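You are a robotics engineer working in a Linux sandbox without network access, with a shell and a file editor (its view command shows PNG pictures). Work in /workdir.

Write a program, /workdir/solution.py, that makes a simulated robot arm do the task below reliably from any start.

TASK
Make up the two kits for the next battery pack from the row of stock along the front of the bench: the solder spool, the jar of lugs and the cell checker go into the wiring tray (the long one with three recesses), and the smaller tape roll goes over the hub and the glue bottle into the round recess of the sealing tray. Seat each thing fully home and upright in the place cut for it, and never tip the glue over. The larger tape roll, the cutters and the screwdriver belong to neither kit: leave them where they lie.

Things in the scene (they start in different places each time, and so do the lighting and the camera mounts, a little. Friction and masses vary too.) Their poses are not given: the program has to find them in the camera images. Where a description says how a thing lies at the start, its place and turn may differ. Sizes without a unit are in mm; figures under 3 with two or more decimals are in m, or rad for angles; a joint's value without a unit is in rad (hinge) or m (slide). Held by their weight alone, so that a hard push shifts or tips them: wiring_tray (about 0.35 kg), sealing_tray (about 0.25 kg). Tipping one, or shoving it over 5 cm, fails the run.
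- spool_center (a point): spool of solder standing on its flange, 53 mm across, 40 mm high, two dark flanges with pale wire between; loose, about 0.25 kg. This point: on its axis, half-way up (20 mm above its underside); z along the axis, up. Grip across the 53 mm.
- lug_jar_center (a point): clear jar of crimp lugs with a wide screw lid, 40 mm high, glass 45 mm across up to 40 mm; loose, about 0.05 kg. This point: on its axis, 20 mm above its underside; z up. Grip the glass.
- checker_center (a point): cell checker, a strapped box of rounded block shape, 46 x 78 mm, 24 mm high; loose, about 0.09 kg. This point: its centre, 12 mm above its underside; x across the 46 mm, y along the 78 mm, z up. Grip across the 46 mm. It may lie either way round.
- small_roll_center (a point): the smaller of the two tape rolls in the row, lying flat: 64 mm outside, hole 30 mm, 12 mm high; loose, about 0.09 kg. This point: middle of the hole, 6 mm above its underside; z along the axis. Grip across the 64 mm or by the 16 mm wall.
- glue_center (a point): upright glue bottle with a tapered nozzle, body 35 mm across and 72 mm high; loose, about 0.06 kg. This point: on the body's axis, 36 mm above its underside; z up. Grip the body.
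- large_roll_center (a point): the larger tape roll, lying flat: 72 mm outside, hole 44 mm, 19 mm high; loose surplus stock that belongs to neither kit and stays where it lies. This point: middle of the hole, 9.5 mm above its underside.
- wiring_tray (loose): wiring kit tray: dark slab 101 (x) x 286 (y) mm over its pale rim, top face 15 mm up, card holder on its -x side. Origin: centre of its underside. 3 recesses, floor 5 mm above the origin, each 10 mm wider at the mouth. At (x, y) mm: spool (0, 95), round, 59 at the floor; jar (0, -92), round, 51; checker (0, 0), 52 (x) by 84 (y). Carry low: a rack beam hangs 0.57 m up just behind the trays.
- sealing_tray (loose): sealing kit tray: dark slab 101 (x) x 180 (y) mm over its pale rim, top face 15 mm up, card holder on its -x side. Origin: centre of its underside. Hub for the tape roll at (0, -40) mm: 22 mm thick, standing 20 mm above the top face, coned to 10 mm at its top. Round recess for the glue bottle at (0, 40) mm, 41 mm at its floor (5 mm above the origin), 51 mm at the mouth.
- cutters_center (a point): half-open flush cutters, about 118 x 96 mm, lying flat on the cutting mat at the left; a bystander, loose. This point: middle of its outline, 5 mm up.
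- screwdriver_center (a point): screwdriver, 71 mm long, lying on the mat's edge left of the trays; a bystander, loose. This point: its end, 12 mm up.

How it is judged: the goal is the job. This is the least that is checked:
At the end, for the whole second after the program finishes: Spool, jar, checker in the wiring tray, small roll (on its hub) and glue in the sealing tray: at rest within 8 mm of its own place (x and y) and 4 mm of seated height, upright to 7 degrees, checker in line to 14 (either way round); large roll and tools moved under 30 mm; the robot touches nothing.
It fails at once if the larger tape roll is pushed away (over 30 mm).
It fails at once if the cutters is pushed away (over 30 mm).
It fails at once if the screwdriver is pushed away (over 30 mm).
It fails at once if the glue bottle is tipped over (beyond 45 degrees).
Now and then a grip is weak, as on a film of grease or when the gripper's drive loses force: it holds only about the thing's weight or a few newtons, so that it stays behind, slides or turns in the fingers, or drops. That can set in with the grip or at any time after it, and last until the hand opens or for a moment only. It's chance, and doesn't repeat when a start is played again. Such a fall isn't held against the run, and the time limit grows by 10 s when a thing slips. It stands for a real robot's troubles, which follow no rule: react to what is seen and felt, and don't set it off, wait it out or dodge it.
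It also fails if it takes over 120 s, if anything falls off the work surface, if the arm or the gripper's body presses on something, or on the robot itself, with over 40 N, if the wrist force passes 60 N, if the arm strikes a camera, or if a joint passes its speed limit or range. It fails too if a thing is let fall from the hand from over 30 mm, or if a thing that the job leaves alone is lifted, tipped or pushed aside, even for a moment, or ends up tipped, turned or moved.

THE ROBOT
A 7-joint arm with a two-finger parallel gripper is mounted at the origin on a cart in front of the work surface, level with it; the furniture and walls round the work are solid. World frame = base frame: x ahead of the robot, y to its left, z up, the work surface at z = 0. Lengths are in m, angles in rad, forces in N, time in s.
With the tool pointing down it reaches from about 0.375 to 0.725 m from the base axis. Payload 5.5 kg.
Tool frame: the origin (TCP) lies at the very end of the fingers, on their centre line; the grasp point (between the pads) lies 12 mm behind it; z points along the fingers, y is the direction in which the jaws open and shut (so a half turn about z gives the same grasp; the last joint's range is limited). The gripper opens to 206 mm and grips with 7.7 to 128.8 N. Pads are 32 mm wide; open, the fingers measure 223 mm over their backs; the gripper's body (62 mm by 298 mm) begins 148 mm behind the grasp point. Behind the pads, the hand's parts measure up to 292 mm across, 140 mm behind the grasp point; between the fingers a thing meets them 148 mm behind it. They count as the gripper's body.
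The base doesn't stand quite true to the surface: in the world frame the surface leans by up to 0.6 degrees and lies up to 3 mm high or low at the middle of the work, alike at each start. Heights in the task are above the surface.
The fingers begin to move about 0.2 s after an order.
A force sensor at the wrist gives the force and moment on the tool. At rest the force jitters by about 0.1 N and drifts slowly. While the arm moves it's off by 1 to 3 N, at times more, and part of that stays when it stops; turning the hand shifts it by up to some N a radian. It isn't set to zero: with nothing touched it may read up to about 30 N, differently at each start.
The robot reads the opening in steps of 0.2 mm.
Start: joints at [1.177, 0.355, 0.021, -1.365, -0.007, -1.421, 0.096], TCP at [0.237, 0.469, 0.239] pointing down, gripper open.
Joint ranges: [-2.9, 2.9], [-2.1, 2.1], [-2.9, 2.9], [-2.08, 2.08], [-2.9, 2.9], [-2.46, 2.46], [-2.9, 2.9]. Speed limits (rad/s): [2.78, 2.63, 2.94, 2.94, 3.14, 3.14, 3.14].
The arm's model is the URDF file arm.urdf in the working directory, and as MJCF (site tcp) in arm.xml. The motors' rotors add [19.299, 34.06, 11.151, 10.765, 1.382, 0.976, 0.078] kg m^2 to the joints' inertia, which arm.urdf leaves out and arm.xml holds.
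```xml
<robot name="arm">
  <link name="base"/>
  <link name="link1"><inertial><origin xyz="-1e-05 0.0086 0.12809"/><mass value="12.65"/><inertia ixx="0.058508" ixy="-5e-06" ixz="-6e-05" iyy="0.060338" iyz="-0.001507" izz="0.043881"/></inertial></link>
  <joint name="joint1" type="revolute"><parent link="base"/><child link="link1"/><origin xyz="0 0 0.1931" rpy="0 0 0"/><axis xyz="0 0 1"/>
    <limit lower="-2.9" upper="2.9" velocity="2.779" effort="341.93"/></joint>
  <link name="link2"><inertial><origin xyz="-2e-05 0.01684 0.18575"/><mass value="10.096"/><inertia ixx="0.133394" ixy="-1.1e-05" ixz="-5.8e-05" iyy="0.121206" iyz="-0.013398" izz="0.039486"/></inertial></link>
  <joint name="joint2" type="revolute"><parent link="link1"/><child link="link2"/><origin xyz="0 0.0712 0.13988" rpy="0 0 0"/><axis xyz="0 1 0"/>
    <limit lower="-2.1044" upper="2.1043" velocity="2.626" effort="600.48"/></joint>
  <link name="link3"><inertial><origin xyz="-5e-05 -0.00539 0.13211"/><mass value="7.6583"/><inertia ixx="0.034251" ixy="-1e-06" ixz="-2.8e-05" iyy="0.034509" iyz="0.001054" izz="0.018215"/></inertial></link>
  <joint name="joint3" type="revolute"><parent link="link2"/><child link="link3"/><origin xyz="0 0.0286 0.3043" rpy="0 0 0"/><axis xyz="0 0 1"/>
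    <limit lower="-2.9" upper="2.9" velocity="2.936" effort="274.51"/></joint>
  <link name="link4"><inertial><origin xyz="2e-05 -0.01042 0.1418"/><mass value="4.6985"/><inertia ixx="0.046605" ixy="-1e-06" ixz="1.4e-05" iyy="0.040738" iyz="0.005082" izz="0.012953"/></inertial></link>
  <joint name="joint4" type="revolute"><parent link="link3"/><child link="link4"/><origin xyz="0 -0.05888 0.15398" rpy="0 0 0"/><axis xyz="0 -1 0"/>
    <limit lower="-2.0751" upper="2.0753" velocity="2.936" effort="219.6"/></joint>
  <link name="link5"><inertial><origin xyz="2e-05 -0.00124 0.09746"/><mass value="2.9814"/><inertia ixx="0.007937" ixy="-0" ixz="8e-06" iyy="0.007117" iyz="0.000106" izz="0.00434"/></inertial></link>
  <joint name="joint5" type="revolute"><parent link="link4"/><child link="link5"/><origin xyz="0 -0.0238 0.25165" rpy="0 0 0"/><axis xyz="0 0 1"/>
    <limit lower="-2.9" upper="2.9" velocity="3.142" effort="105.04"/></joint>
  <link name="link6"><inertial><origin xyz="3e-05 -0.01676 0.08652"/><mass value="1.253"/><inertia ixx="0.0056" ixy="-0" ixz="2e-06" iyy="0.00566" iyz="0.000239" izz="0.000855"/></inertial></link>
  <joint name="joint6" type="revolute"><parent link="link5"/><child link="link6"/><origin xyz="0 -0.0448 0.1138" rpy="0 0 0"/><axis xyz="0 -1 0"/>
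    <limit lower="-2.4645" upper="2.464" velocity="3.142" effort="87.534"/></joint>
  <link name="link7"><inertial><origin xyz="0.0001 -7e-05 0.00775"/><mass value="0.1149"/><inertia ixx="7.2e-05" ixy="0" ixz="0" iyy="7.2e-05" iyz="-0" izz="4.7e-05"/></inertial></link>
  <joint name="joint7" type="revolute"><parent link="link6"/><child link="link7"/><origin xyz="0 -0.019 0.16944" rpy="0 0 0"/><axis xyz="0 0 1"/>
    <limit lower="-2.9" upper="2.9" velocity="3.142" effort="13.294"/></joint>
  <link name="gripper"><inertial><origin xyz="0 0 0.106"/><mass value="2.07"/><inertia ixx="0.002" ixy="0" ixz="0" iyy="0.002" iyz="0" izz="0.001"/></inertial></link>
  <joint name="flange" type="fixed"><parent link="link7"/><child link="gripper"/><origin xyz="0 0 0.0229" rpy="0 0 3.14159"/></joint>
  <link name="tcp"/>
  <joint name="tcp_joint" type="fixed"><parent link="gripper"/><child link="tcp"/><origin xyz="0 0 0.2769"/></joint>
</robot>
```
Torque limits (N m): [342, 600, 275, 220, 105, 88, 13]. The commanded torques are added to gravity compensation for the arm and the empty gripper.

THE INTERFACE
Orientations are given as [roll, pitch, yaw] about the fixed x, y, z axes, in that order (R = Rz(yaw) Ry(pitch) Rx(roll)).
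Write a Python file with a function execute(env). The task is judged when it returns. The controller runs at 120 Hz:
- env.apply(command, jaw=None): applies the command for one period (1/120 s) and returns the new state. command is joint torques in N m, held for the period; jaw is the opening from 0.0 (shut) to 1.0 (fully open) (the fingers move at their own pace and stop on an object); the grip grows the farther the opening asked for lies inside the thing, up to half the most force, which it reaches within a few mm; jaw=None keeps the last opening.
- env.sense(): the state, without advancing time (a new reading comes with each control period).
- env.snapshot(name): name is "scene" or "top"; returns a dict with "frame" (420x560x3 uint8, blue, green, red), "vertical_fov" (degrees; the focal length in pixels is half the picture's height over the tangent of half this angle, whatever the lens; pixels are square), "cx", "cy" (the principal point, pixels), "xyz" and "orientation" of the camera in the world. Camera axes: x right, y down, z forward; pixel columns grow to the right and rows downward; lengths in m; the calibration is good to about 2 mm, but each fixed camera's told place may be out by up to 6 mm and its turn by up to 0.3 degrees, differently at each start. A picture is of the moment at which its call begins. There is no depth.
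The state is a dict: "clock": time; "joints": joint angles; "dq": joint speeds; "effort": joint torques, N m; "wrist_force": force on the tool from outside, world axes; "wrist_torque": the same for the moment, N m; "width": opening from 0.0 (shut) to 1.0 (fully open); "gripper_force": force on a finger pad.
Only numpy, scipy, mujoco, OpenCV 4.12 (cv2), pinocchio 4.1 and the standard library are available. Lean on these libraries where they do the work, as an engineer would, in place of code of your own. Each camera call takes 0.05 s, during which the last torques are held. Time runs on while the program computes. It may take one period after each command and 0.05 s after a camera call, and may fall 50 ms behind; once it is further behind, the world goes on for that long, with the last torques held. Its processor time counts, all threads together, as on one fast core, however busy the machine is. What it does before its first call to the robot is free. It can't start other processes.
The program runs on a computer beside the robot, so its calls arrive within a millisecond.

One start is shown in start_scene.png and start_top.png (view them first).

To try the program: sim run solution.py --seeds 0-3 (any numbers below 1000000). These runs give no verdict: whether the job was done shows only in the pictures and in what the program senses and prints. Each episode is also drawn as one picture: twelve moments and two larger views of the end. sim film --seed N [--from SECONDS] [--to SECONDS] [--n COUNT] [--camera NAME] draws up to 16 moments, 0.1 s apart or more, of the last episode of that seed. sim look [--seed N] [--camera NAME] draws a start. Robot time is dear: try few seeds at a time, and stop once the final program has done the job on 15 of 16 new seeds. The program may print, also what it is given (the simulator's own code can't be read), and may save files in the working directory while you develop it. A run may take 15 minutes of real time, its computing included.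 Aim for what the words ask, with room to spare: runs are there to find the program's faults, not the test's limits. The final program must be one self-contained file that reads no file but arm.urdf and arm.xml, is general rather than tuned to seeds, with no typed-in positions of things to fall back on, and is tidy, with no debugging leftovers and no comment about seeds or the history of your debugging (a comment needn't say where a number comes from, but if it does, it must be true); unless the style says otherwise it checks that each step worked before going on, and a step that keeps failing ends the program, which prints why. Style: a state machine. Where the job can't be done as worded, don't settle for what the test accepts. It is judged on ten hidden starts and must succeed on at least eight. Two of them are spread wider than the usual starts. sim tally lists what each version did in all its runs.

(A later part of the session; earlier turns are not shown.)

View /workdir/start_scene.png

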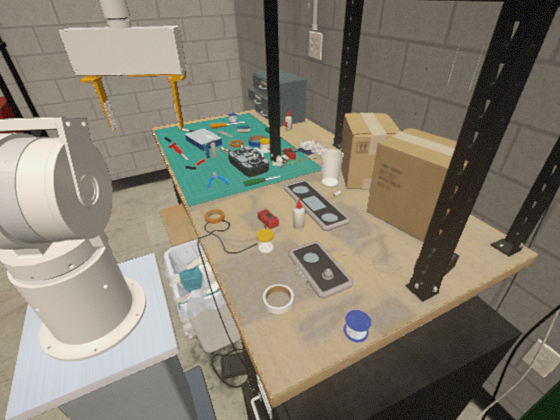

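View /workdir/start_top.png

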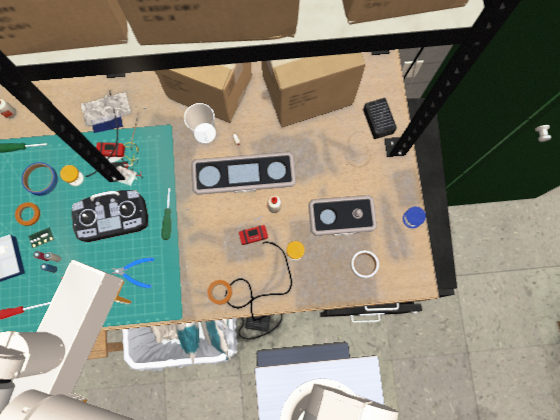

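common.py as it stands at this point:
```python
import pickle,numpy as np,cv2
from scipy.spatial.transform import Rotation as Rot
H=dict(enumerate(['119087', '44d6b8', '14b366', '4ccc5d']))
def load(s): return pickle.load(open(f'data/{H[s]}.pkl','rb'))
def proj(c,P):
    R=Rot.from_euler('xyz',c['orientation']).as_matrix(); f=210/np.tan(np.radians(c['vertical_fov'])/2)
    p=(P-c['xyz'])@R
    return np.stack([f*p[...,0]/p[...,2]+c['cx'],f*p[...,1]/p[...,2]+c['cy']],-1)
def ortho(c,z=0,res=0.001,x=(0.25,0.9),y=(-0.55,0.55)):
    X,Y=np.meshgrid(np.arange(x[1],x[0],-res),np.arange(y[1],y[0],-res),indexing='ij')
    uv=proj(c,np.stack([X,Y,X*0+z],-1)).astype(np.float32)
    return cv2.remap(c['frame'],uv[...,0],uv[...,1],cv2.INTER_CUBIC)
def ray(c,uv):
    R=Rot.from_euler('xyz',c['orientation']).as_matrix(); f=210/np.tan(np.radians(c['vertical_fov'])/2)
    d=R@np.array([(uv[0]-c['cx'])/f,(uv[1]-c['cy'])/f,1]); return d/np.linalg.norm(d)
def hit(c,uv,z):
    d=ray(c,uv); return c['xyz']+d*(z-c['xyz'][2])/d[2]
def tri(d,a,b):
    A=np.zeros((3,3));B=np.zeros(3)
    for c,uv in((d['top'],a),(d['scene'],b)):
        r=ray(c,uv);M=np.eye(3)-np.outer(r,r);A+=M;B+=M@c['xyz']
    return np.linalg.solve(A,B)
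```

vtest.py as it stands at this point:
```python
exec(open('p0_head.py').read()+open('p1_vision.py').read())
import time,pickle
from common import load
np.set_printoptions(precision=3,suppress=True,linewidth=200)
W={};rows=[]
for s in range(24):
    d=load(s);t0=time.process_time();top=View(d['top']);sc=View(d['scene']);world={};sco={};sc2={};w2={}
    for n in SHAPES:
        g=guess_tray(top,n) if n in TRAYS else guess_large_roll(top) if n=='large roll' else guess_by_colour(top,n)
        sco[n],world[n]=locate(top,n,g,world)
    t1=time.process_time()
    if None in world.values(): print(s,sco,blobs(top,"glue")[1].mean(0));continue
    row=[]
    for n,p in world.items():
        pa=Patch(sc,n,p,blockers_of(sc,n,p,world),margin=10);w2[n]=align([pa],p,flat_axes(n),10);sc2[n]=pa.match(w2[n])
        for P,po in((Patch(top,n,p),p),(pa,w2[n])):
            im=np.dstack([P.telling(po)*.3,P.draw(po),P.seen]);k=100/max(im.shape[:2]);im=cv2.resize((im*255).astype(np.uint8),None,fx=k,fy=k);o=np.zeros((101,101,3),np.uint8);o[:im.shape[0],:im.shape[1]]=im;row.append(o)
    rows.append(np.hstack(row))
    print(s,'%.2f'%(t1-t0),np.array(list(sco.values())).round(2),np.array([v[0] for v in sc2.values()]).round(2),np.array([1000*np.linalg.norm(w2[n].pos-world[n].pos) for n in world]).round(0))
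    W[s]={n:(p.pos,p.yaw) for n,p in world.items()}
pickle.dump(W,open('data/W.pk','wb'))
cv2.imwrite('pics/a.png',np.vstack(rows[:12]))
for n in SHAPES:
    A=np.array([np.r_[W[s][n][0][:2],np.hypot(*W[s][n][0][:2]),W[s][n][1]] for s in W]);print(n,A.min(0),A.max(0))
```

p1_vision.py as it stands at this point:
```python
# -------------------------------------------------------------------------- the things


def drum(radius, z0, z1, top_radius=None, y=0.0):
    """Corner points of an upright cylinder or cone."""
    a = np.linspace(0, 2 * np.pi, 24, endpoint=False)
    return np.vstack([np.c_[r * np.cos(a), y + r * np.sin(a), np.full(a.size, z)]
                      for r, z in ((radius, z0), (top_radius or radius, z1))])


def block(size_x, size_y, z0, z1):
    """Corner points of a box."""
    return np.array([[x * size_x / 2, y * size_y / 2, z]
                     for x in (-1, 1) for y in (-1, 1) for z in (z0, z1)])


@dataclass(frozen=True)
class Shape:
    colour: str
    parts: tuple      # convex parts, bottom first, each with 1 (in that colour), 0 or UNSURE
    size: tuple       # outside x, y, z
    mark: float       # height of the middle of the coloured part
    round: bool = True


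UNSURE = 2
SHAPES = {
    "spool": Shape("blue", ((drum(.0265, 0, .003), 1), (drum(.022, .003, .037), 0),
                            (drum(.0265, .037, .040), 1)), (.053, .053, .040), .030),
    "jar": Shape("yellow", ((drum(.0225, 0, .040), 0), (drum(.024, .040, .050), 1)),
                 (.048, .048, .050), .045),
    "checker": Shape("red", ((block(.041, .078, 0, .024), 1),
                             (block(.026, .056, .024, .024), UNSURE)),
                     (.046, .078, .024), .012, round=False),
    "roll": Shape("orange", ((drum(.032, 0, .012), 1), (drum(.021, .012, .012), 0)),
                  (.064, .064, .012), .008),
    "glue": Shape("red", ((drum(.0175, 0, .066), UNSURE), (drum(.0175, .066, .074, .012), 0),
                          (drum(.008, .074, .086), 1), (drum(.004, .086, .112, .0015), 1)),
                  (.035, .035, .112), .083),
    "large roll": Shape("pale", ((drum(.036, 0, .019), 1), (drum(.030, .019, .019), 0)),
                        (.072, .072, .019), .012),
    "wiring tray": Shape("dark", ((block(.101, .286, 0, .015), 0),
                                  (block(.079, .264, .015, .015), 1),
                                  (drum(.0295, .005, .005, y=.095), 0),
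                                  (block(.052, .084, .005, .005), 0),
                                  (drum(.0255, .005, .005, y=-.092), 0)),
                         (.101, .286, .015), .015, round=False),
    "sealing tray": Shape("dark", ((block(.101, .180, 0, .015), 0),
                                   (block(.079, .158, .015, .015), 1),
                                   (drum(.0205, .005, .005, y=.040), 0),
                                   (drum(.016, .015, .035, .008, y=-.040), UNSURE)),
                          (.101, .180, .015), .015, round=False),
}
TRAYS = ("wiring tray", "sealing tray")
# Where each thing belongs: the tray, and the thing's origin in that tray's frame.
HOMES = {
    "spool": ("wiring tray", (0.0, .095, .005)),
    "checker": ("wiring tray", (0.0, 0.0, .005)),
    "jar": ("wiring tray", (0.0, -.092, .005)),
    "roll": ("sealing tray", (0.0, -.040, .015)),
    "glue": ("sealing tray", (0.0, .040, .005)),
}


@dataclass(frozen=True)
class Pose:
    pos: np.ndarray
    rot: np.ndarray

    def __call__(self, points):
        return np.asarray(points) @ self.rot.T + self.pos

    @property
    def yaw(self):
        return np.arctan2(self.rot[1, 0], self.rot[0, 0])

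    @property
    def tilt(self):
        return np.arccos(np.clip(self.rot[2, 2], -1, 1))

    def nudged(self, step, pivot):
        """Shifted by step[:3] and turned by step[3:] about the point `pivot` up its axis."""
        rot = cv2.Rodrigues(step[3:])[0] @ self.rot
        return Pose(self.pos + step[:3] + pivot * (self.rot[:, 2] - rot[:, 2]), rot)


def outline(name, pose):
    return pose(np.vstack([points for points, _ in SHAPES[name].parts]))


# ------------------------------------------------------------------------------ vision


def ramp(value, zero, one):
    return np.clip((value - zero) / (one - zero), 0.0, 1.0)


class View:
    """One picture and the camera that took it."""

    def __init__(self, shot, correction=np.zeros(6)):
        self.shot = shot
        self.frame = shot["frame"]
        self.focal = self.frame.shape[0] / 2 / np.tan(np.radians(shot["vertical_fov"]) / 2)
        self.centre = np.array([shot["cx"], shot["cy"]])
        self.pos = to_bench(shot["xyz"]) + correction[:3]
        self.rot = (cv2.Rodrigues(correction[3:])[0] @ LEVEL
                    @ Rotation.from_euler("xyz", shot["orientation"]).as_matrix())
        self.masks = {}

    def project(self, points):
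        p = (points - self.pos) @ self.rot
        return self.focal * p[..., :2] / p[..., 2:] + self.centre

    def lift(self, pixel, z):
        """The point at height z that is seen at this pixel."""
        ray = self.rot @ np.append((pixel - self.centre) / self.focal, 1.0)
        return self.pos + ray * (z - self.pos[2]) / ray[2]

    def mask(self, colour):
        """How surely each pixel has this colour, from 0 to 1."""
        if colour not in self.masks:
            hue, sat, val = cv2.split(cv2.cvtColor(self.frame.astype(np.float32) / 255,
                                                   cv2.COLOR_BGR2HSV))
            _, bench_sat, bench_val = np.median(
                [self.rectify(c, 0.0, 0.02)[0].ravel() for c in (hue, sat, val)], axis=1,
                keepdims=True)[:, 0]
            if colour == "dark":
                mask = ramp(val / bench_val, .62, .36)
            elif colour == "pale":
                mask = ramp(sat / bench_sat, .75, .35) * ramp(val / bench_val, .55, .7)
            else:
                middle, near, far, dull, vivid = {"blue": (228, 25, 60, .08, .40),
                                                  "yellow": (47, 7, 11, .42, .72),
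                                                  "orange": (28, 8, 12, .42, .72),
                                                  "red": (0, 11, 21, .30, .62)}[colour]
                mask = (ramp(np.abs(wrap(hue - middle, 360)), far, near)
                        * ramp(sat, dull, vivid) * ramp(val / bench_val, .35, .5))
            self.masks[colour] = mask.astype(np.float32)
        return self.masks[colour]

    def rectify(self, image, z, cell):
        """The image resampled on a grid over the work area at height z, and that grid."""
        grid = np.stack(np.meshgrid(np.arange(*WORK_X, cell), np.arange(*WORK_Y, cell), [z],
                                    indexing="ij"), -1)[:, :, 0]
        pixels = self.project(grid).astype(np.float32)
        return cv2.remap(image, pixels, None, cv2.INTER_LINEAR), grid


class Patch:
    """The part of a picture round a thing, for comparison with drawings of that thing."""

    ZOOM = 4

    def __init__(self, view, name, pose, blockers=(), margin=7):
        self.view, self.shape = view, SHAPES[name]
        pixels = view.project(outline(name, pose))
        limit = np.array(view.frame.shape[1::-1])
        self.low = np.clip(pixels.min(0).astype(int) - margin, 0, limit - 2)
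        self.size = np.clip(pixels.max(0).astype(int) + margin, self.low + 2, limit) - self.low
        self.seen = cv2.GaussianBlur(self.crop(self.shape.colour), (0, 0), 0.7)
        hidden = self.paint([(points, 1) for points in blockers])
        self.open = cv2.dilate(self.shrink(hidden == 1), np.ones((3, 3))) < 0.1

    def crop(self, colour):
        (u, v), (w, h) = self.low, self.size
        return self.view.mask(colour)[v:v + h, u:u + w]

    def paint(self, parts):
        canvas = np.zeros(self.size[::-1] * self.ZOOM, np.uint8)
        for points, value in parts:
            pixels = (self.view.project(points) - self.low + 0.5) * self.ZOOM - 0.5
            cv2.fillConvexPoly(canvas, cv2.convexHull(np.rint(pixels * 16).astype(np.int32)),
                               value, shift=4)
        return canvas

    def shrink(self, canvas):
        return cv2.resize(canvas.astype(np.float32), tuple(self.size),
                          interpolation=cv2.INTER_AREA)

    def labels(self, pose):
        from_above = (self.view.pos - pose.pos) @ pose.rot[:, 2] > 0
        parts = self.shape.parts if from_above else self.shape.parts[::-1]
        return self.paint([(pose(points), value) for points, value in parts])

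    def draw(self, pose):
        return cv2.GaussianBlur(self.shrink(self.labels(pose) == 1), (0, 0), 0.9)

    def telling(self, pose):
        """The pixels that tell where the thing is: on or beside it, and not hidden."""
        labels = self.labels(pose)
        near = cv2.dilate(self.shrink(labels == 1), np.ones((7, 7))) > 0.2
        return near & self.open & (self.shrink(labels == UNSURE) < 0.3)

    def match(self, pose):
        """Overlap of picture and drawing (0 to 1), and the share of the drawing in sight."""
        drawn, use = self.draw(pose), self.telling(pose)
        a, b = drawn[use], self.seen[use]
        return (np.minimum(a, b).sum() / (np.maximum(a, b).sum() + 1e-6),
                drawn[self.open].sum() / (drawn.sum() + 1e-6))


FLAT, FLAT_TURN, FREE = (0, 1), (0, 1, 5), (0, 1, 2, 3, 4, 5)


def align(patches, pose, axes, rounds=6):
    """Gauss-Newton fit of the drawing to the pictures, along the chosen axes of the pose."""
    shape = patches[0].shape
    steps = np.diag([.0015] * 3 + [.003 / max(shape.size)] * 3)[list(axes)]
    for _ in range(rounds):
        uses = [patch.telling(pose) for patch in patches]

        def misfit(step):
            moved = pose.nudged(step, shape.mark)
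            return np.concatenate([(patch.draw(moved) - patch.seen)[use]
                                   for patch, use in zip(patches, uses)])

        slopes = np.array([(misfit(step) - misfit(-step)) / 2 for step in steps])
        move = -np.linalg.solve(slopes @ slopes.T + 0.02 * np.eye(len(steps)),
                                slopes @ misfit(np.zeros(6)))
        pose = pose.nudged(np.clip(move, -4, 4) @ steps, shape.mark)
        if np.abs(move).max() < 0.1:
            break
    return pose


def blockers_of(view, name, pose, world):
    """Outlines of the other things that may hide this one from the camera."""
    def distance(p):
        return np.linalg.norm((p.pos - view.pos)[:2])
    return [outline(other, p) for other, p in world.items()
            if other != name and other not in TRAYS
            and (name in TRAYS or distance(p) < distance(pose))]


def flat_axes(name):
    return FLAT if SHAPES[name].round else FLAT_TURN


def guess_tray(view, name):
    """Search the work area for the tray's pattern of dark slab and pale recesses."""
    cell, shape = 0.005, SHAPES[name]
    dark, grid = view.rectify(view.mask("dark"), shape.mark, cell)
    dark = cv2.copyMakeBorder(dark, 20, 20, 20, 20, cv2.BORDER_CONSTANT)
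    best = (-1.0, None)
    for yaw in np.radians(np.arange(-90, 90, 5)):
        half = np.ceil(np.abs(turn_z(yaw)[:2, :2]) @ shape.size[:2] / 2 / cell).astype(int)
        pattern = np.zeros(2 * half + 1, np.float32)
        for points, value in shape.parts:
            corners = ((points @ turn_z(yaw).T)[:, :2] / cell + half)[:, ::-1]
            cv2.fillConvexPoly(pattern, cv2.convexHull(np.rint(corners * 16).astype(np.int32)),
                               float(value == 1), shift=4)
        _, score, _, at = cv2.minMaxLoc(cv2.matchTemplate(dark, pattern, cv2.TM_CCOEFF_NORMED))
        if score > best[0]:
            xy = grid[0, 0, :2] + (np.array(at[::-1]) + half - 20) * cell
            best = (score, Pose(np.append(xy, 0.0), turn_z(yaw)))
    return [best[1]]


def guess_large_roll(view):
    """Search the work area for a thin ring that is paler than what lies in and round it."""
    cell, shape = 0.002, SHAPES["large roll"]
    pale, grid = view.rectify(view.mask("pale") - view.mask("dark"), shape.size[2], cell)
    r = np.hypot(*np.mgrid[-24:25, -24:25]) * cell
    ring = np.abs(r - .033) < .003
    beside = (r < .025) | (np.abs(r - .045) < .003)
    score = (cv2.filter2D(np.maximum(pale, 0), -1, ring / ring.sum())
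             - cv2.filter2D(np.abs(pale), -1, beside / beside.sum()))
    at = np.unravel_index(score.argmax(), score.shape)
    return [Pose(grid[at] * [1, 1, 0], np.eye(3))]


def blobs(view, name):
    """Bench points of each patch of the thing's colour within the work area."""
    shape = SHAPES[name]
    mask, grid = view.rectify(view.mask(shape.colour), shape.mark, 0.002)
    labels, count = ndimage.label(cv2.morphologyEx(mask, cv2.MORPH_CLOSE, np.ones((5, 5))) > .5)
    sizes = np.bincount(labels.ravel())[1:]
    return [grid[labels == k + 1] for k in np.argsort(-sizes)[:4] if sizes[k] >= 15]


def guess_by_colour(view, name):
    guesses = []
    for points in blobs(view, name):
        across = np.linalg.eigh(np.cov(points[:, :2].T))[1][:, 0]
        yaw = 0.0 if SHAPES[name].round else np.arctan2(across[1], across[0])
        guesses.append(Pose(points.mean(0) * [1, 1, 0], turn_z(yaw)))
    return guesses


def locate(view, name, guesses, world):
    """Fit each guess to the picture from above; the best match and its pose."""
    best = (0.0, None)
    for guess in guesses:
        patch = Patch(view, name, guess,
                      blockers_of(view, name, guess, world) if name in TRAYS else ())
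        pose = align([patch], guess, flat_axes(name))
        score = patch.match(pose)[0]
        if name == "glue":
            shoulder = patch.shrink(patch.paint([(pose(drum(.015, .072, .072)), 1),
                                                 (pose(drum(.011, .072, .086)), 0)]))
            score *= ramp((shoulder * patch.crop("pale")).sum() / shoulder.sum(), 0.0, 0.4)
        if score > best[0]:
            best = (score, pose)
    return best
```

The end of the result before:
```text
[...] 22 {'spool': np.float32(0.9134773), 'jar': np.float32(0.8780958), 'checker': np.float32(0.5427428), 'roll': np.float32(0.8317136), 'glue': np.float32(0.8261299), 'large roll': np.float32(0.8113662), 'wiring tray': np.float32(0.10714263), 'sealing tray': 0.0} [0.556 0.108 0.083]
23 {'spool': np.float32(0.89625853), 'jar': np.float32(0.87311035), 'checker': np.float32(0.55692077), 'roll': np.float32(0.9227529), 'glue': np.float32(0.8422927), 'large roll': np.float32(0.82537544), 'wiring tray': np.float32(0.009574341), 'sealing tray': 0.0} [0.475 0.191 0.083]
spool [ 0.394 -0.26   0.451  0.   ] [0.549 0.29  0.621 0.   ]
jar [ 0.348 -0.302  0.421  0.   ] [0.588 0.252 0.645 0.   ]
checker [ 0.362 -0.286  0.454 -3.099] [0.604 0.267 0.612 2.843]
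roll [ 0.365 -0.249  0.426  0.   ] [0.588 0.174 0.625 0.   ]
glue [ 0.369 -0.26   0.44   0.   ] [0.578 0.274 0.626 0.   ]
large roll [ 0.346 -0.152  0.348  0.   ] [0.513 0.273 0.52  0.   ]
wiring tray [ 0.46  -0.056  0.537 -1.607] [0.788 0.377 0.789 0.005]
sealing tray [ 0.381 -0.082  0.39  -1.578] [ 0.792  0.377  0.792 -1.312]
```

```bash
cd /workdir; python3 - <<'E'
s=open('p1_vision.py').read()
s=s.replace("""float(value == 1), shift=4)
        _, score, _, at = cv2.minMaxLoc(cv2.matchTemplate(dark, pattern, cv2.TM_CCOEFF_NORMED))
""","""(-1.0, 1.0, 0.0)[value], shift=4)
        scores = cv2.matchTemplate(2 * dark - 1, pattern / np.abs(pattern).sum(), cv2.TM_CCORR)
        _, score, _, at = cv2.minMaxLoc(scores)
""")
open('p1_vision.py','w').write(s)
E
python3 vtest.py
```

View /workdir/pics/a.png

```text
0 0.14 [0.92 0.85 0.55 0.92 0.85 0.81 0.87 0.91] [0.8  0.89 0.62 0.78 0.69 0.79 0.67 0.67] [ 6.  7. 15.  6.  3. 14. 12.  5.]
1 0.11 [0.89 0.89 0.51 0.91 0.78 0.8  0.86 0.9 ] [0.72 0.9  0.67 0.8  0.81 0.72 0.79 0.81] [ 8.  9.  9. 10. 12.  9.  9.  9.]
2 0.11 [0.92 0.9  0.55 0.91 0.85 0.81 0.87 0.9 ] [0.75 0.87 0.65 0.85 0.76 0.87 0.76 0.87] [11. 11. 14.  9.  8. 10. 11.  9.]
3 0.12 [0.92 0.91 0.54 0.9  0.85 0.83 0.85 0.89] [0.8  0.85 0.64 0.72 0.76 0.83 0.77 0.77] [7. 8. 9. 5. 5. 7. 8. 7.]
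4 0.12 [0.91 0.88 0.53 0.83 0.81 0.79 0.83 0.88] [0.76 0.89 0.62 0.77 0.61 0.65 0.71 0.8 ] [3. 4. 7. 5. 3. 4. 4. 3.]
5 0.12 [0.95 0.85 0.53 0.83 0.8  0.8  0.83 0.88] [0.82 0.86 0.63 0.78 0.56 0.52 0.79 0.79] [ 5.  5.  8.  2.  3. 11.  4.  5.]
6 0.12 [0.91 0.84 0.5  0.72 0.8  0.81 0.74 0.82] [0.79 0.87 0.62 0.71 0.6  0.81 0.7  0.74] [18. 13. 17. 15. 10. 10. 17. 12.]
7 0.11 [0.95 0.89 0.54 0.84 0.81 0.81 0.84 0.89] [0.82 0.77 0.61 0.79 0.63 0.79 0.75 0.76] [ 6. 12.  7.  2.  2.  5.  3.  6.]
8 0.13 [0.91 0.9  0.55 0.89 0.74 0.81 0.84 0.88] [0.76 0.77 0.56 0.74 0.55 0.58 0.7  0.75] [ 7. 10.  9.  5.  3.  7.  7.  6.]
9 0.13 [0.91 0.88 0.52 0.85 0.79 0.79 0.83 0.88] [0.84 0.86 0.61 0.74 0.53 0.81 0.77 0.79] [15. 10. 12. 11.  9. 10.  9. 12.]
10 0.13 [0.89 0.88 0.52 0.87 0.86 0.82 0.81 0.88] [0.78 0.84 0.66 0.81 0.73 0.6  0.57 0.6 ] [ 6. 15. 20.  8.  4. 10. 16.  9.]
11 0.13 [0.88 0.91 0.54 0.9  0.8  0.82 0.85 0.9 ] [0.85 0.8  0.65 0.83 0.74 0.83 0.75 0.85] [4. 4. 7. 2. 3. 2. 3. 3.]
12 0.12 [0.91 0.88 0.53 0.86 0.81 0.79 0.85 0.9 ] [0.84 0.56 0.62 0.81 0.35 0.83 0.78 0.63] [5. 2. 2. 6. 6. 5. 4. 5.]
13 0.13 [0.93 0.86 0.52 0.79 0.81 0.79 0.81 0.87] [0.86 0.86 0.61 0.77 0.82 0.87 0.81 0.81] [8. 9. 7. 9. 8. 9. 8. 8.]
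14 0.12 [0.9  0.89 0.55 0.92 0.85 0.82 0.85 0.9 ] [0.67 0.84 0.57 0.77 0.56 0.81 0.53 0.57] [1. 9. 6. 2. 1. 5. 4. 9.]
15 0.12 [0.92 0.84 0.51 0.71 0.77 0.77 0.78 0.85] [0.86 0.86 0.67 0.71 0.72 0.84 0.72 0.84] [5. 5. 2. 3. 9. 5. 4. 5.]
16 0.13 [0.92 0.88 0.51 0.84 0.83 0.82 0.84 0.89] [0.8  0.8  0.56 0.76 0.69 0.69 0.75 0.74] [11. 13. 14.  9.  6. 15. 10. 11.]
17 0.13 [0.92 0.89 0.48 0.82 0.81 0.83 0.81 0.87] [0.73 0.82 0.67 0.83 0.57 0.72 0.74 0.86] [10. 12. 14.  8.  6.  9. 12. 10.]
18 0.14 [0.88 0.89 0.52 0.92 0.84 0.83 0.84 0.89] [0.69 0.77 0.66 0.85 0.62 0.68 0.68 0.71] [6. 3. 7. 8. 9. 4. 7. 6.]
19 0.14 [0.92 0.88 0.51 0.82 0.85 0.81 0.84 0.88] [0.79 0.85 0.67 0.77 0.71 0.85 0.8  0.81] [ 9.  9.  8. 12. 14. 11. 10. 10.]
20 0.14 [0.91 0.87 0.46 0.73 0.86 0.8  0.72 0.93] [0.73 0.84 0.6  0.88 0.59 0.87 0.84 0.84] [12. 12. 13.  8.  4.  8.  8. 11.]
21 0.15 [0.93 0.83 0.5  0.83 0.78 0.79 0.71 0.88] [0.84 0.86 0.68 0.81 0.81 0.84 0.74 0.87] [ 4. 10. 11.  4.  4.  5.  8.  3.]
22 0.13 [0.91 0.88 0.54 0.83 0.83 0.81 0.85 0.9 ] [0.82 0.76 0.56 0.62 0.7  0.64 0.54 0.61] [ 8.  8. 12.  7.  6.  9.  8.  8.]
23 0.15 [0.9  0.87 0.56 0.92 0.84 0.83 0.85 0.89] [0.73 0.84 0.64 0.82 0.59 0.77 0.69 0.76] [14. 12. 13.  9.  7.  7. 13. 10.]
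spool [ 0.381 -0.286  0.428  0.   ] [0.549 0.29  0.621 0.   ]
jar [ 0.345 -0.302  0.421  0.   ] [0.588 0.28  0.645 0.   ]
checker [ 0.361 -0.286  0.428 -3.099] [0.604 0.267 0.612 2.972]
roll [ 0.353 -0.254  0.42   0.   ] [0.588 0.252 0.625 0.   ]
glue [ 0.369 -0.262  0.428  0.   ] [0.586 0.302 0.642 0.   ]
large roll [ 0.33  -0.298  0.348  0.   ] [0.533 0.286 0.545 0.   ]
wiring tray [ 0.482 -0.155  0.494 -0.12 ] [0.717 0.178 0.718 0.105]
sealing tray [ 0.51  -0.207  0.518 -0.199] [0.688 0.232 0.72  0.197]
```

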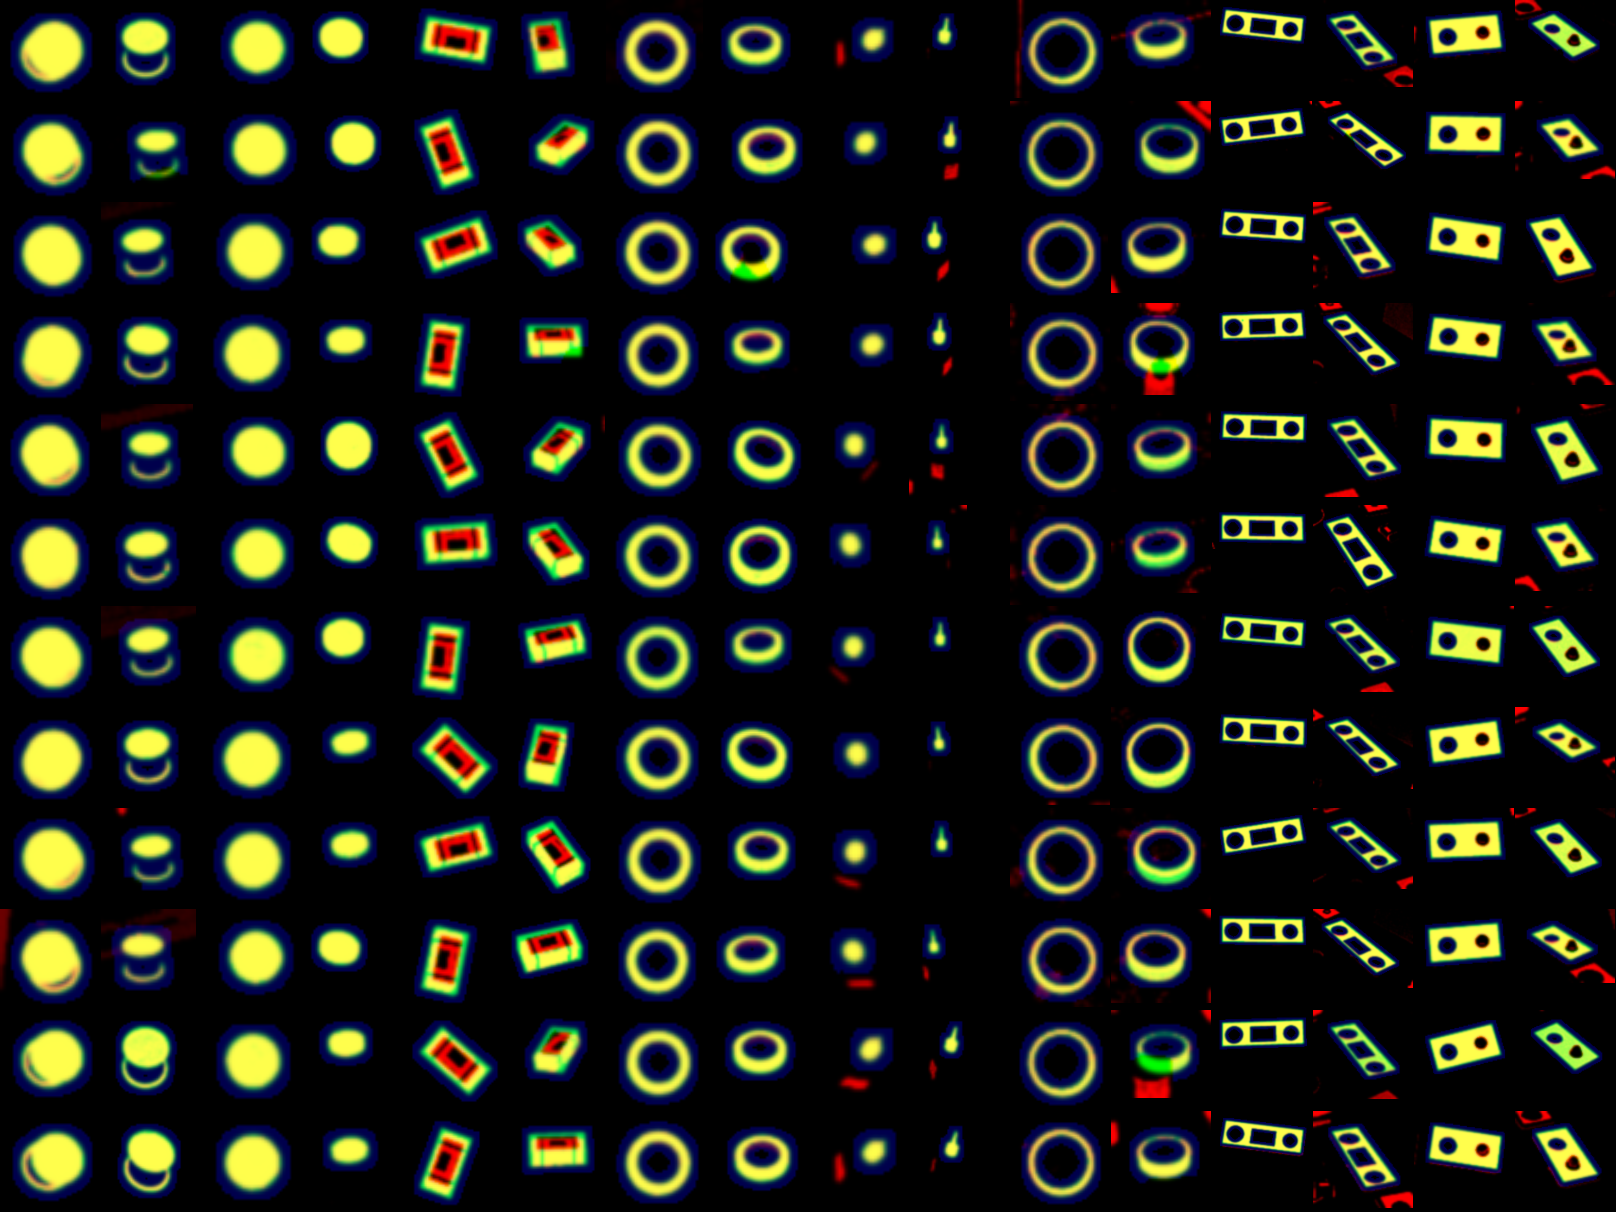

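```bash
cd /workdir; cat > avg.py <<'E'
from common import *
W=pickle.load(open('data/W.pk','rb'))
def patch(c,pos,yaw,z,hx,hy,res=.00025):
    X,Y=np.meshgrid(np.arange(hx,-hx,-res),np.arange(hy,-hy,-res),indexing='ij')
    P=np.stack([pos[0]+X*np.cos(yaw)-Y*np.sin(yaw),pos[1]+X*np.sin(yaw)+Y*np.cos(yaw),X*0+z],-1)
    uv=proj(c,P).astype(np.float32);return cv2.remap(c['frame'],uv,None,cv2.INTER_CUBIC).astype(float)
A=[];B=[];C=[]
for s in W:
    c=load(s)['top'];p,y=W[s]['checker'];a=patch(c,p,y,.022,.04,.1)
    if a[100:160,370:430,2].mean()<a[160:220,370:430,2].mean(): a=a[::-1,::-1]
    A.append(a);p,y=W[s]['sealing tray'];B.append(patch(c,p,y,.015,.07,.1))
im=np.vstack([np.mean(A,0),np.mean(B,0)]).astype(np.uint8)
for k in range(0,800,40): cv2.line(im,(k,0),(k,10),0)
for k in range(0,880,40): cv2.line(im,(0,k),(10,k),0)
cv2.imwrite('pics/a.png',im)
E
python3 avg.py
```

View /workdir/pics/a.png

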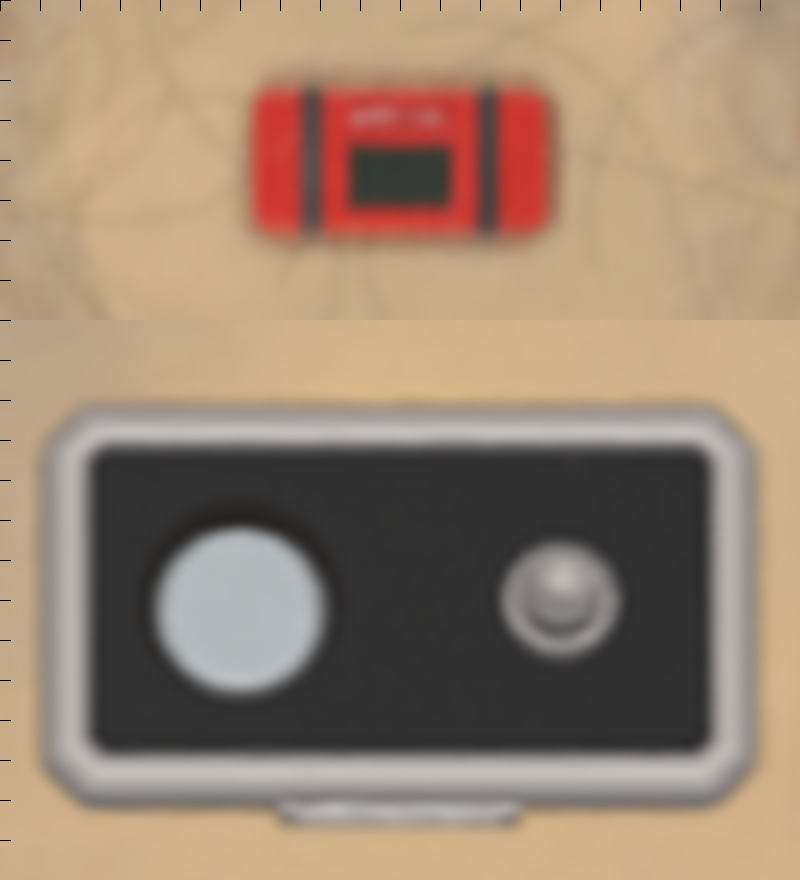

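```bash
cd /workdir; cat > p2_arm.py <<'E'
# ----------------------------------------------------------------------------- the arm

DT = 1 / 120
FULL_OPENING = 0.206
SPEED_LIMIT = np.array([2.78, 2.63, 2.94, 2.94, 3.14, 3.14, 3.14])
DRY_FRICTION = np.array([16.0, 28.0, 13.0, 8.5, 4.4, 4.3, 0.45])
WET_FRICTION = np.array([11.0, 20.0, 9.0, 5.0, 2.2, 2.3, 0.2])
BANDWIDTH = np.array([30.0, 30.0, 30.0, 30.0, 36.0, 36.0, 40.0])
MOVING = [0, 1, 3, 4, 5, 6]   # joint 3 keeps its angle, which leaves one solution per pose


def tool_rot(yaw, lean):
    """The tool pointing down, its tip swung about the jaw axis by `lean` towards `yaw`."""
    c, s = np.cos(lean), np.sin(lean)
    return turn_z(yaw) @ np.array([[c, 0.0, s], [0.0, -1.0, 0.0], [s, 0.0, -c]])


def arm_spec():
    spec = mujoco.MjSpec.from_file("arm.xml")
    spec.option.gravity = [0, 0, 0]
    first = spec.body("link1")
    first.pos = to_bench(first.pos)
    first.quat = Rotation.from_matrix(LEVEL).as_quat()[[3, 0, 1, 2]]
    return spec


class Kinematics:
    """Maps joint angles to and from a hand pose: (x, y, z, yaw, lean)."""

    def __init__(self):
        self.model = arm_spec().compile()
        self.data = mujoco.MjData(self.model)
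        self.jacobian = np.zeros((6, 7))

    def tool(self, q):
        self.data.qpos[:] = q
        mujoco.mj_kinematics(self.model, self.data)
        return Pose(self.data.site_xpos[0].copy(), self.data.site_xmat[0].reshape(3, 3).copy())

    def hand(self, q):
        tool = self.tool(q)
        yaw = q[0] - q[6] + wrap(tool.yaw - q[0] + q[6])
        return np.append(tool.pos, [yaw, np.arcsin(tool.rot[2, 0])])

    def solve(self, hand, q):
        """Joint angles for the hand pose, starting from q; None if it is out of reach."""
        q, rot = q.copy(), tool_rot(*hand[3:])
        for _ in range(15):
            tool = self.tool(q)
            error = np.append(hand[:3] - tool.pos, cv2.Rodrigues(rot @ tool.rot.T)[0])
            if np.abs(error).max() < 2e-5:
                return q if np.all(np.abs(q) < self.model.jnt_range[:, 1] - 0.04) else None
            mujoco.mj_comPos(self.model, self.data)
            mujoco.mj_jacSite(self.model, self.data, self.jacobian[:3], self.jacobian[3:], 0)
            step = np.linalg.solve(self.jacobian[:, MOVING], error)
            q[MOVING] += step / max(1.0, np.abs(step).max() / 0.4)
        return None

    def trace(self, hands, q):
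        """Joint angles along a series of hand poses; None if any is out of reach."""
        path = []
        for hand in hands:
            q = self.solve(hand, q)
            if q is None:
                return None
            path.append(q)
        return np.array(path)


class Fault(Exception):
    """The job cannot go on."""


class Arm:
    """Computed-torque servo, with the moves and jaw actions built on it."""

    def __init__(self, env, kinematics):
        self.env, self.kin = env, kinematics
        self.dyn = mujoco.MjData(kinematics.model)
        self.state = env.sense()
        self.q = np.array(self.state["joints"])
        self.integral = np.zeros(7)
        self.force = np.array(self.state["wrist_force"])
        self.jaw = FULL_OPENING

    @property
    def clock(self):
        return self.state["clock"]

    @property
    def opening(self):
        return self.state["width"] * FULL_OPENING

    @property
    def hand(self):
        return self.kin.hand(self.q)

    def tick(self, q, v=np.zeros(7), a=np.zeros(7)):
        model, w = self.kin.model, BANDWIDTH
        error = q - self.state["joints"]
        self.integral = np.clip(self.integral + error * DT, -4e-4, 4e-4)
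        self.dyn.qpos[:], self.dyn.qvel[:] = self.state["joints"], v
        self.dyn.qacc[:] = (a + w ** 2 * error + 1.6 * w * (v - self.state["dq"])
                            + w ** 3 / 6 * self.integral)
        mujoco.mj_kinematics(model, self.dyn)
        mujoco.mj_comPos(model, self.dyn)
        mujoco.mj_comVel(model, self.dyn)
        torque = np.zeros(7)
        mujoco.mj_rne(model, self.dyn, 1, torque)
        torque += (model.dof_armature * self.dyn.qacc
                   + DRY_FRICTION * np.tanh(v / 0.003) + WET_FRICTION * v)
        self.send(torque)
        self.q = q

    def send(self, torque):
        self.state = self.env.apply(torque, self.jaw / FULL_OPENING)
        self.force += 0.3 * (self.state["wrist_force"] - self.force)

    def hold(self, seconds):
        for _ in range(round(seconds / DT)):
            self.tick(self.q)

    def rest(self):
        """Leave the arm to gravity compensation and friction, so that there is time to think."""
        self.integral[:] = 0
        self.send(np.zeros(7))

    def follow(self, path, speed, accel=4.0, stop=None):
        """Run through the joint path; returns False if `stop` cut it short."""
        tips = np.array([self.kin.tool(q).pos for q in path])
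        spans = np.maximum(np.linalg.norm(np.diff(tips, axis=0), axis=1) / speed,
                           (np.abs(np.diff(path, axis=0)) / (0.65 * SPEED_LIMIT)).max(1))
        knots = np.append(0, np.cumsum(spans + 1e-6))
        curve, length = CubicSpline(knots, path, bc_type="natural"), knots[-1]
        rate = np.abs(curve(knots, 1)).max()
        run_up = max(1.5 * rate / accel, 0.15)
        top = min(1.0, np.sqrt(length / run_up),
                  np.sqrt(accel / (np.abs(curve(knots, 2)).max() + 1e-9)))
        run_up *= top
        total = length / top + run_up
        times = np.linspace(0, total, 400)
        pace = top * np.sin(np.pi / 2 * np.clip(np.minimum(times, total - times) / run_up,
                                                0, 1)) ** 2
        progress = CubicSpline(times, pace).antiderivative()
        self.state = self.env.sense()
        start = self.clock
        while (t := self.clock - start) < total:
            s, ds, dds = (progress(t, k) for k in range(3))
            v = curve(s, 1) * ds
            self.tick(curve(s), v, curve(s, 1) * dds + curve(s, 2) * ds ** 2)
            if stop and stop():
                self.brake(v)
                return False
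        self.tick(path[-1])
        return True

    def brake(self, v):
        ticks = int(np.abs(v).max() / 7.0 / DT) + 1
        self.state = self.env.sense()
        self.q = np.array(self.state["joints"])
        for k in range(ticks):
            now = v * (1 - (k + 1) / ticks)
            self.tick(self.q + now * DT, now, -v / (ticks * DT))

    def line(self, hand, speed, stop=None):
        path = self.kin.trace(np.linspace(self.hand, hand, 12), self.q)
        if path is None:
            raise Fault(f"the arm cannot reach {np.round(hand[:3], 3)}")
        return self.follow(path, speed, stop=stop)

    def bumped(self, limit):
        """A stop condition: the wrist force has changed by more than `limit`."""
        zero = self.force.copy()
        return lambda: np.linalg.norm(self.force - zero) > limit

    def press_down(self, expected_z, lowest_z, patience):
        """Lower the hand until it is supported, giving way to side forces.

        Support met above `expected_z` is leant on for up to `patience` seconds, so that the
        thing can slide down a slope.  Returns whether any support was met.
        """
        hand, zero, velocity, leant = self.hand, self.force.copy(), np.zeros(3), 0.0
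        while hand[2] > lowest_z:
            force = self.force - zero
            if force[2] > 4.0:
                leant += DT
                if hand[2] < expected_z + 0.001 or leant > patience:
                    return True
            side = np.linalg.norm(force[:2])
            give = force[:2] / (side + 1e-9) * np.clip(0.004 * (side - 2.0), 0, 0.012)
            down = np.interp(hand[2] - expected_z, [0.002, 0.008], [0.010, 0.035])
            wanted = np.append(give, -down * np.clip((7.0 - force[2]) / 5.0, -0.5, 1))
            velocity += 0.3 * (wanted - velocity)
            hand[:3] += velocity * DT
            q = self.kin.solve(hand, self.q)
            if q is None:
                raise Fault("the arm ran out of reach while lowering")
            self.tick(q, (q - self.q) / DT)
        return False

    def open_to(self, opening):
        self.jaw, deadline = opening, self.clock + 1.5
        while abs(self.opening - opening) > 0.002 and self.clock < deadline:
            self.tick(self.q)

    def close_on(self, width):
        """Close gently on a thing of this width; returns the opening at which the jaws stop."""
        while self.jaw > width - 0.012:
            self.jaw -= 0.07 * DT
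            self.tick(self.q)
        self.hold(0.32)
        return self.opening

    def snapshot(self, camera):
        shot = self.env.snapshot(camera)
        self.state = self.env.sense()
        return shot


E
cat > logwrap.py <<'E'

import pickle as _pk, hashlib as _h
class _Env:
    def __init__(s,env): s.e=env;s.log=[];s.shots=[];s.jaw=1;s.notes=[]
    def sense(s): return s.e.sense()
    def apply(s,c,jaw=None):
        r=s.e.apply(c,jaw); s.log.append((r,c,jaw)); return r
    def snapshot(s,n):
        st=s.e.sense(); r=s.e.snapshot(n); s.shots.append((n,st,r)); return r
    def save(s):
        L=np.array([np.r_[r['clock'],r['joints'],r['dq'],r['wrist_force'],r['wrist_torque'],r['width']*206,r['gripper_force'],j*206,c] for r,c,j in s.log])
        h=_h.md5(np.asarray(s.shots[0][2]['xyz']).tobytes()).hexdigest()[:6]
        _pk.dump((L,s.shots,s.notes),open(f'/workdir/data/run_{h}.pk','wb')); print('LOG',h)
_execute=execute
def execute(env):
    global _E
    _E=e=_Env(env)
    try: _execute(e)
    finally: e.save()
E
cat > t2_body.py <<'E'
def execute(env):
    np.set_printoptions(precision=4,suppress=True)
    kin=Kinematics(); arm=Arm(env,kin); arm.rest()
    def look():
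        arm.rest(); top=View(arm.snapshot('top')); arm.snapshot('scene'); world={}
        for n in SHAPES:
            g=guess_tray(top,n) if n in TRAYS else guess_large_roll(top) if n=='large roll' else guess_by_colour(top,n)
            world[n]=locate(top,n,g,world)[1]
        print({n:(p.pos[:2]*1000).round(1).tolist() for n,p in world.items()})
        return world
    w=look(); park=arm.hand; H=lambda *a:np.array(a,float)
    arm.jaw=.01
    for x,y in ((.40,.25),(.58,.22),(.56,.08),(.45,-.04),(.58,-.12),(.35,-.25)):
        arm.line(H(x,y,.14,0,0),.5); arm.line(H(x,y,.012,0,0),.25); arm.hold(.1)
        r=arm.press_down(.01,-.012,0); arm.hold(.1); print('touch',r,kin.hand(arm.state['joints']),arm.clock)
        arm.line(H(x,y,.14,0,0),.3)
    def sq(n,yaw,wd,z,lean=0):
        x,y=w[n].pos[:2]; arm.jaw=wd+.03
        arm.line(H(x,y,.14,yaw,lean),.5); arm.line(H(x,y,z,yaw,lean),.25,arm.bumped(12)); arm.hold(.1)
        t=arm.clock;print(n,yaw,arm.close_on(wd-.006),arm.state['gripper_force'],t); arm.open_to(wd+.03)
        arm.line(H(x,y,.14,yaw,lean),.3)
    for n,wd,z in (('spool',.053,.013),('jar',.048,.013),('glue',.035,.013),('roll',.064,.007)):
        sq(n,0,wd,z); sq(n,1.57,wd,z)
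    y=wrap(w['checker'].yaw,np.pi)
    sq('checker',y,.078,.013);sq('checker',y+np.pi/2,.046,.013)
    arm.line(H(.45,.3,.2,1,0),.5);arm.line(park,.5);arm.hold(.1);look()
E
cat p0_head.py p1_vision.py p2_arm.py t2_body.py logwrap.py > t2.py; sim run t2.py --seeds 0
```

```text
seed 0: stopped at 44.53 s: the arm or the gripper's body pressed on something with over 40 N (gripper body/arm wrist3 on rack_c2) (44.53 s, 0.12 s of it while the program computed)
  peaks (forces smoothed over 0.04 s; joint_speed as a share of its limit): {'wrist_N': 49.03, 'joint_speed': 0.65}
  printed:
    {'spool': [447.7, -130.2], 'jar': [427.4, -228.4], 'checker': [440.6, 115.7], 'roll': [549.1, 5.7], 'glue': [555.3, -213.1], 'large roll': [463.8, 285.9], 'wiring tray': [677.8, 164.1], 'sealing tray': [681.2, -83.2]}
    touch True [ 0.4     0.25    0.0031  0.0008 -0.0001] 3.125
    touch True [0.58   0.22   0.0022 0.0006 0.    ] 6.8083
    touch True [ 0.56    0.08    0.002   0.0006 -0.    ] 10.15
    touch True [ 0.45   -0.04    0.0024  0.0009 -0.    ] 13.65
    touch True [ 0.58   -0.12    0.0016  0.0006 -0.    ] 17.3167
    touch True [ 0.35   -0.25    0.0025  0.0007 -0.    ] 21.05
    spool 0 0.05226147859922178 64.39992427825928 23.4417
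    spool 1.57 0.05226147859922178 64.39739644327346 28.0
    jar 0 0.04425893968871595 64.39943892983138 32.45
    jar 1.57 0.04425893968871595 64.39473632024601 37.0167
    glue 0 0.03413327821011673 64.39881647005677 41.6083
    LOG 119087
seed 0 drawn, picture: /workdir/pics/film_26_0.png
1 run
```

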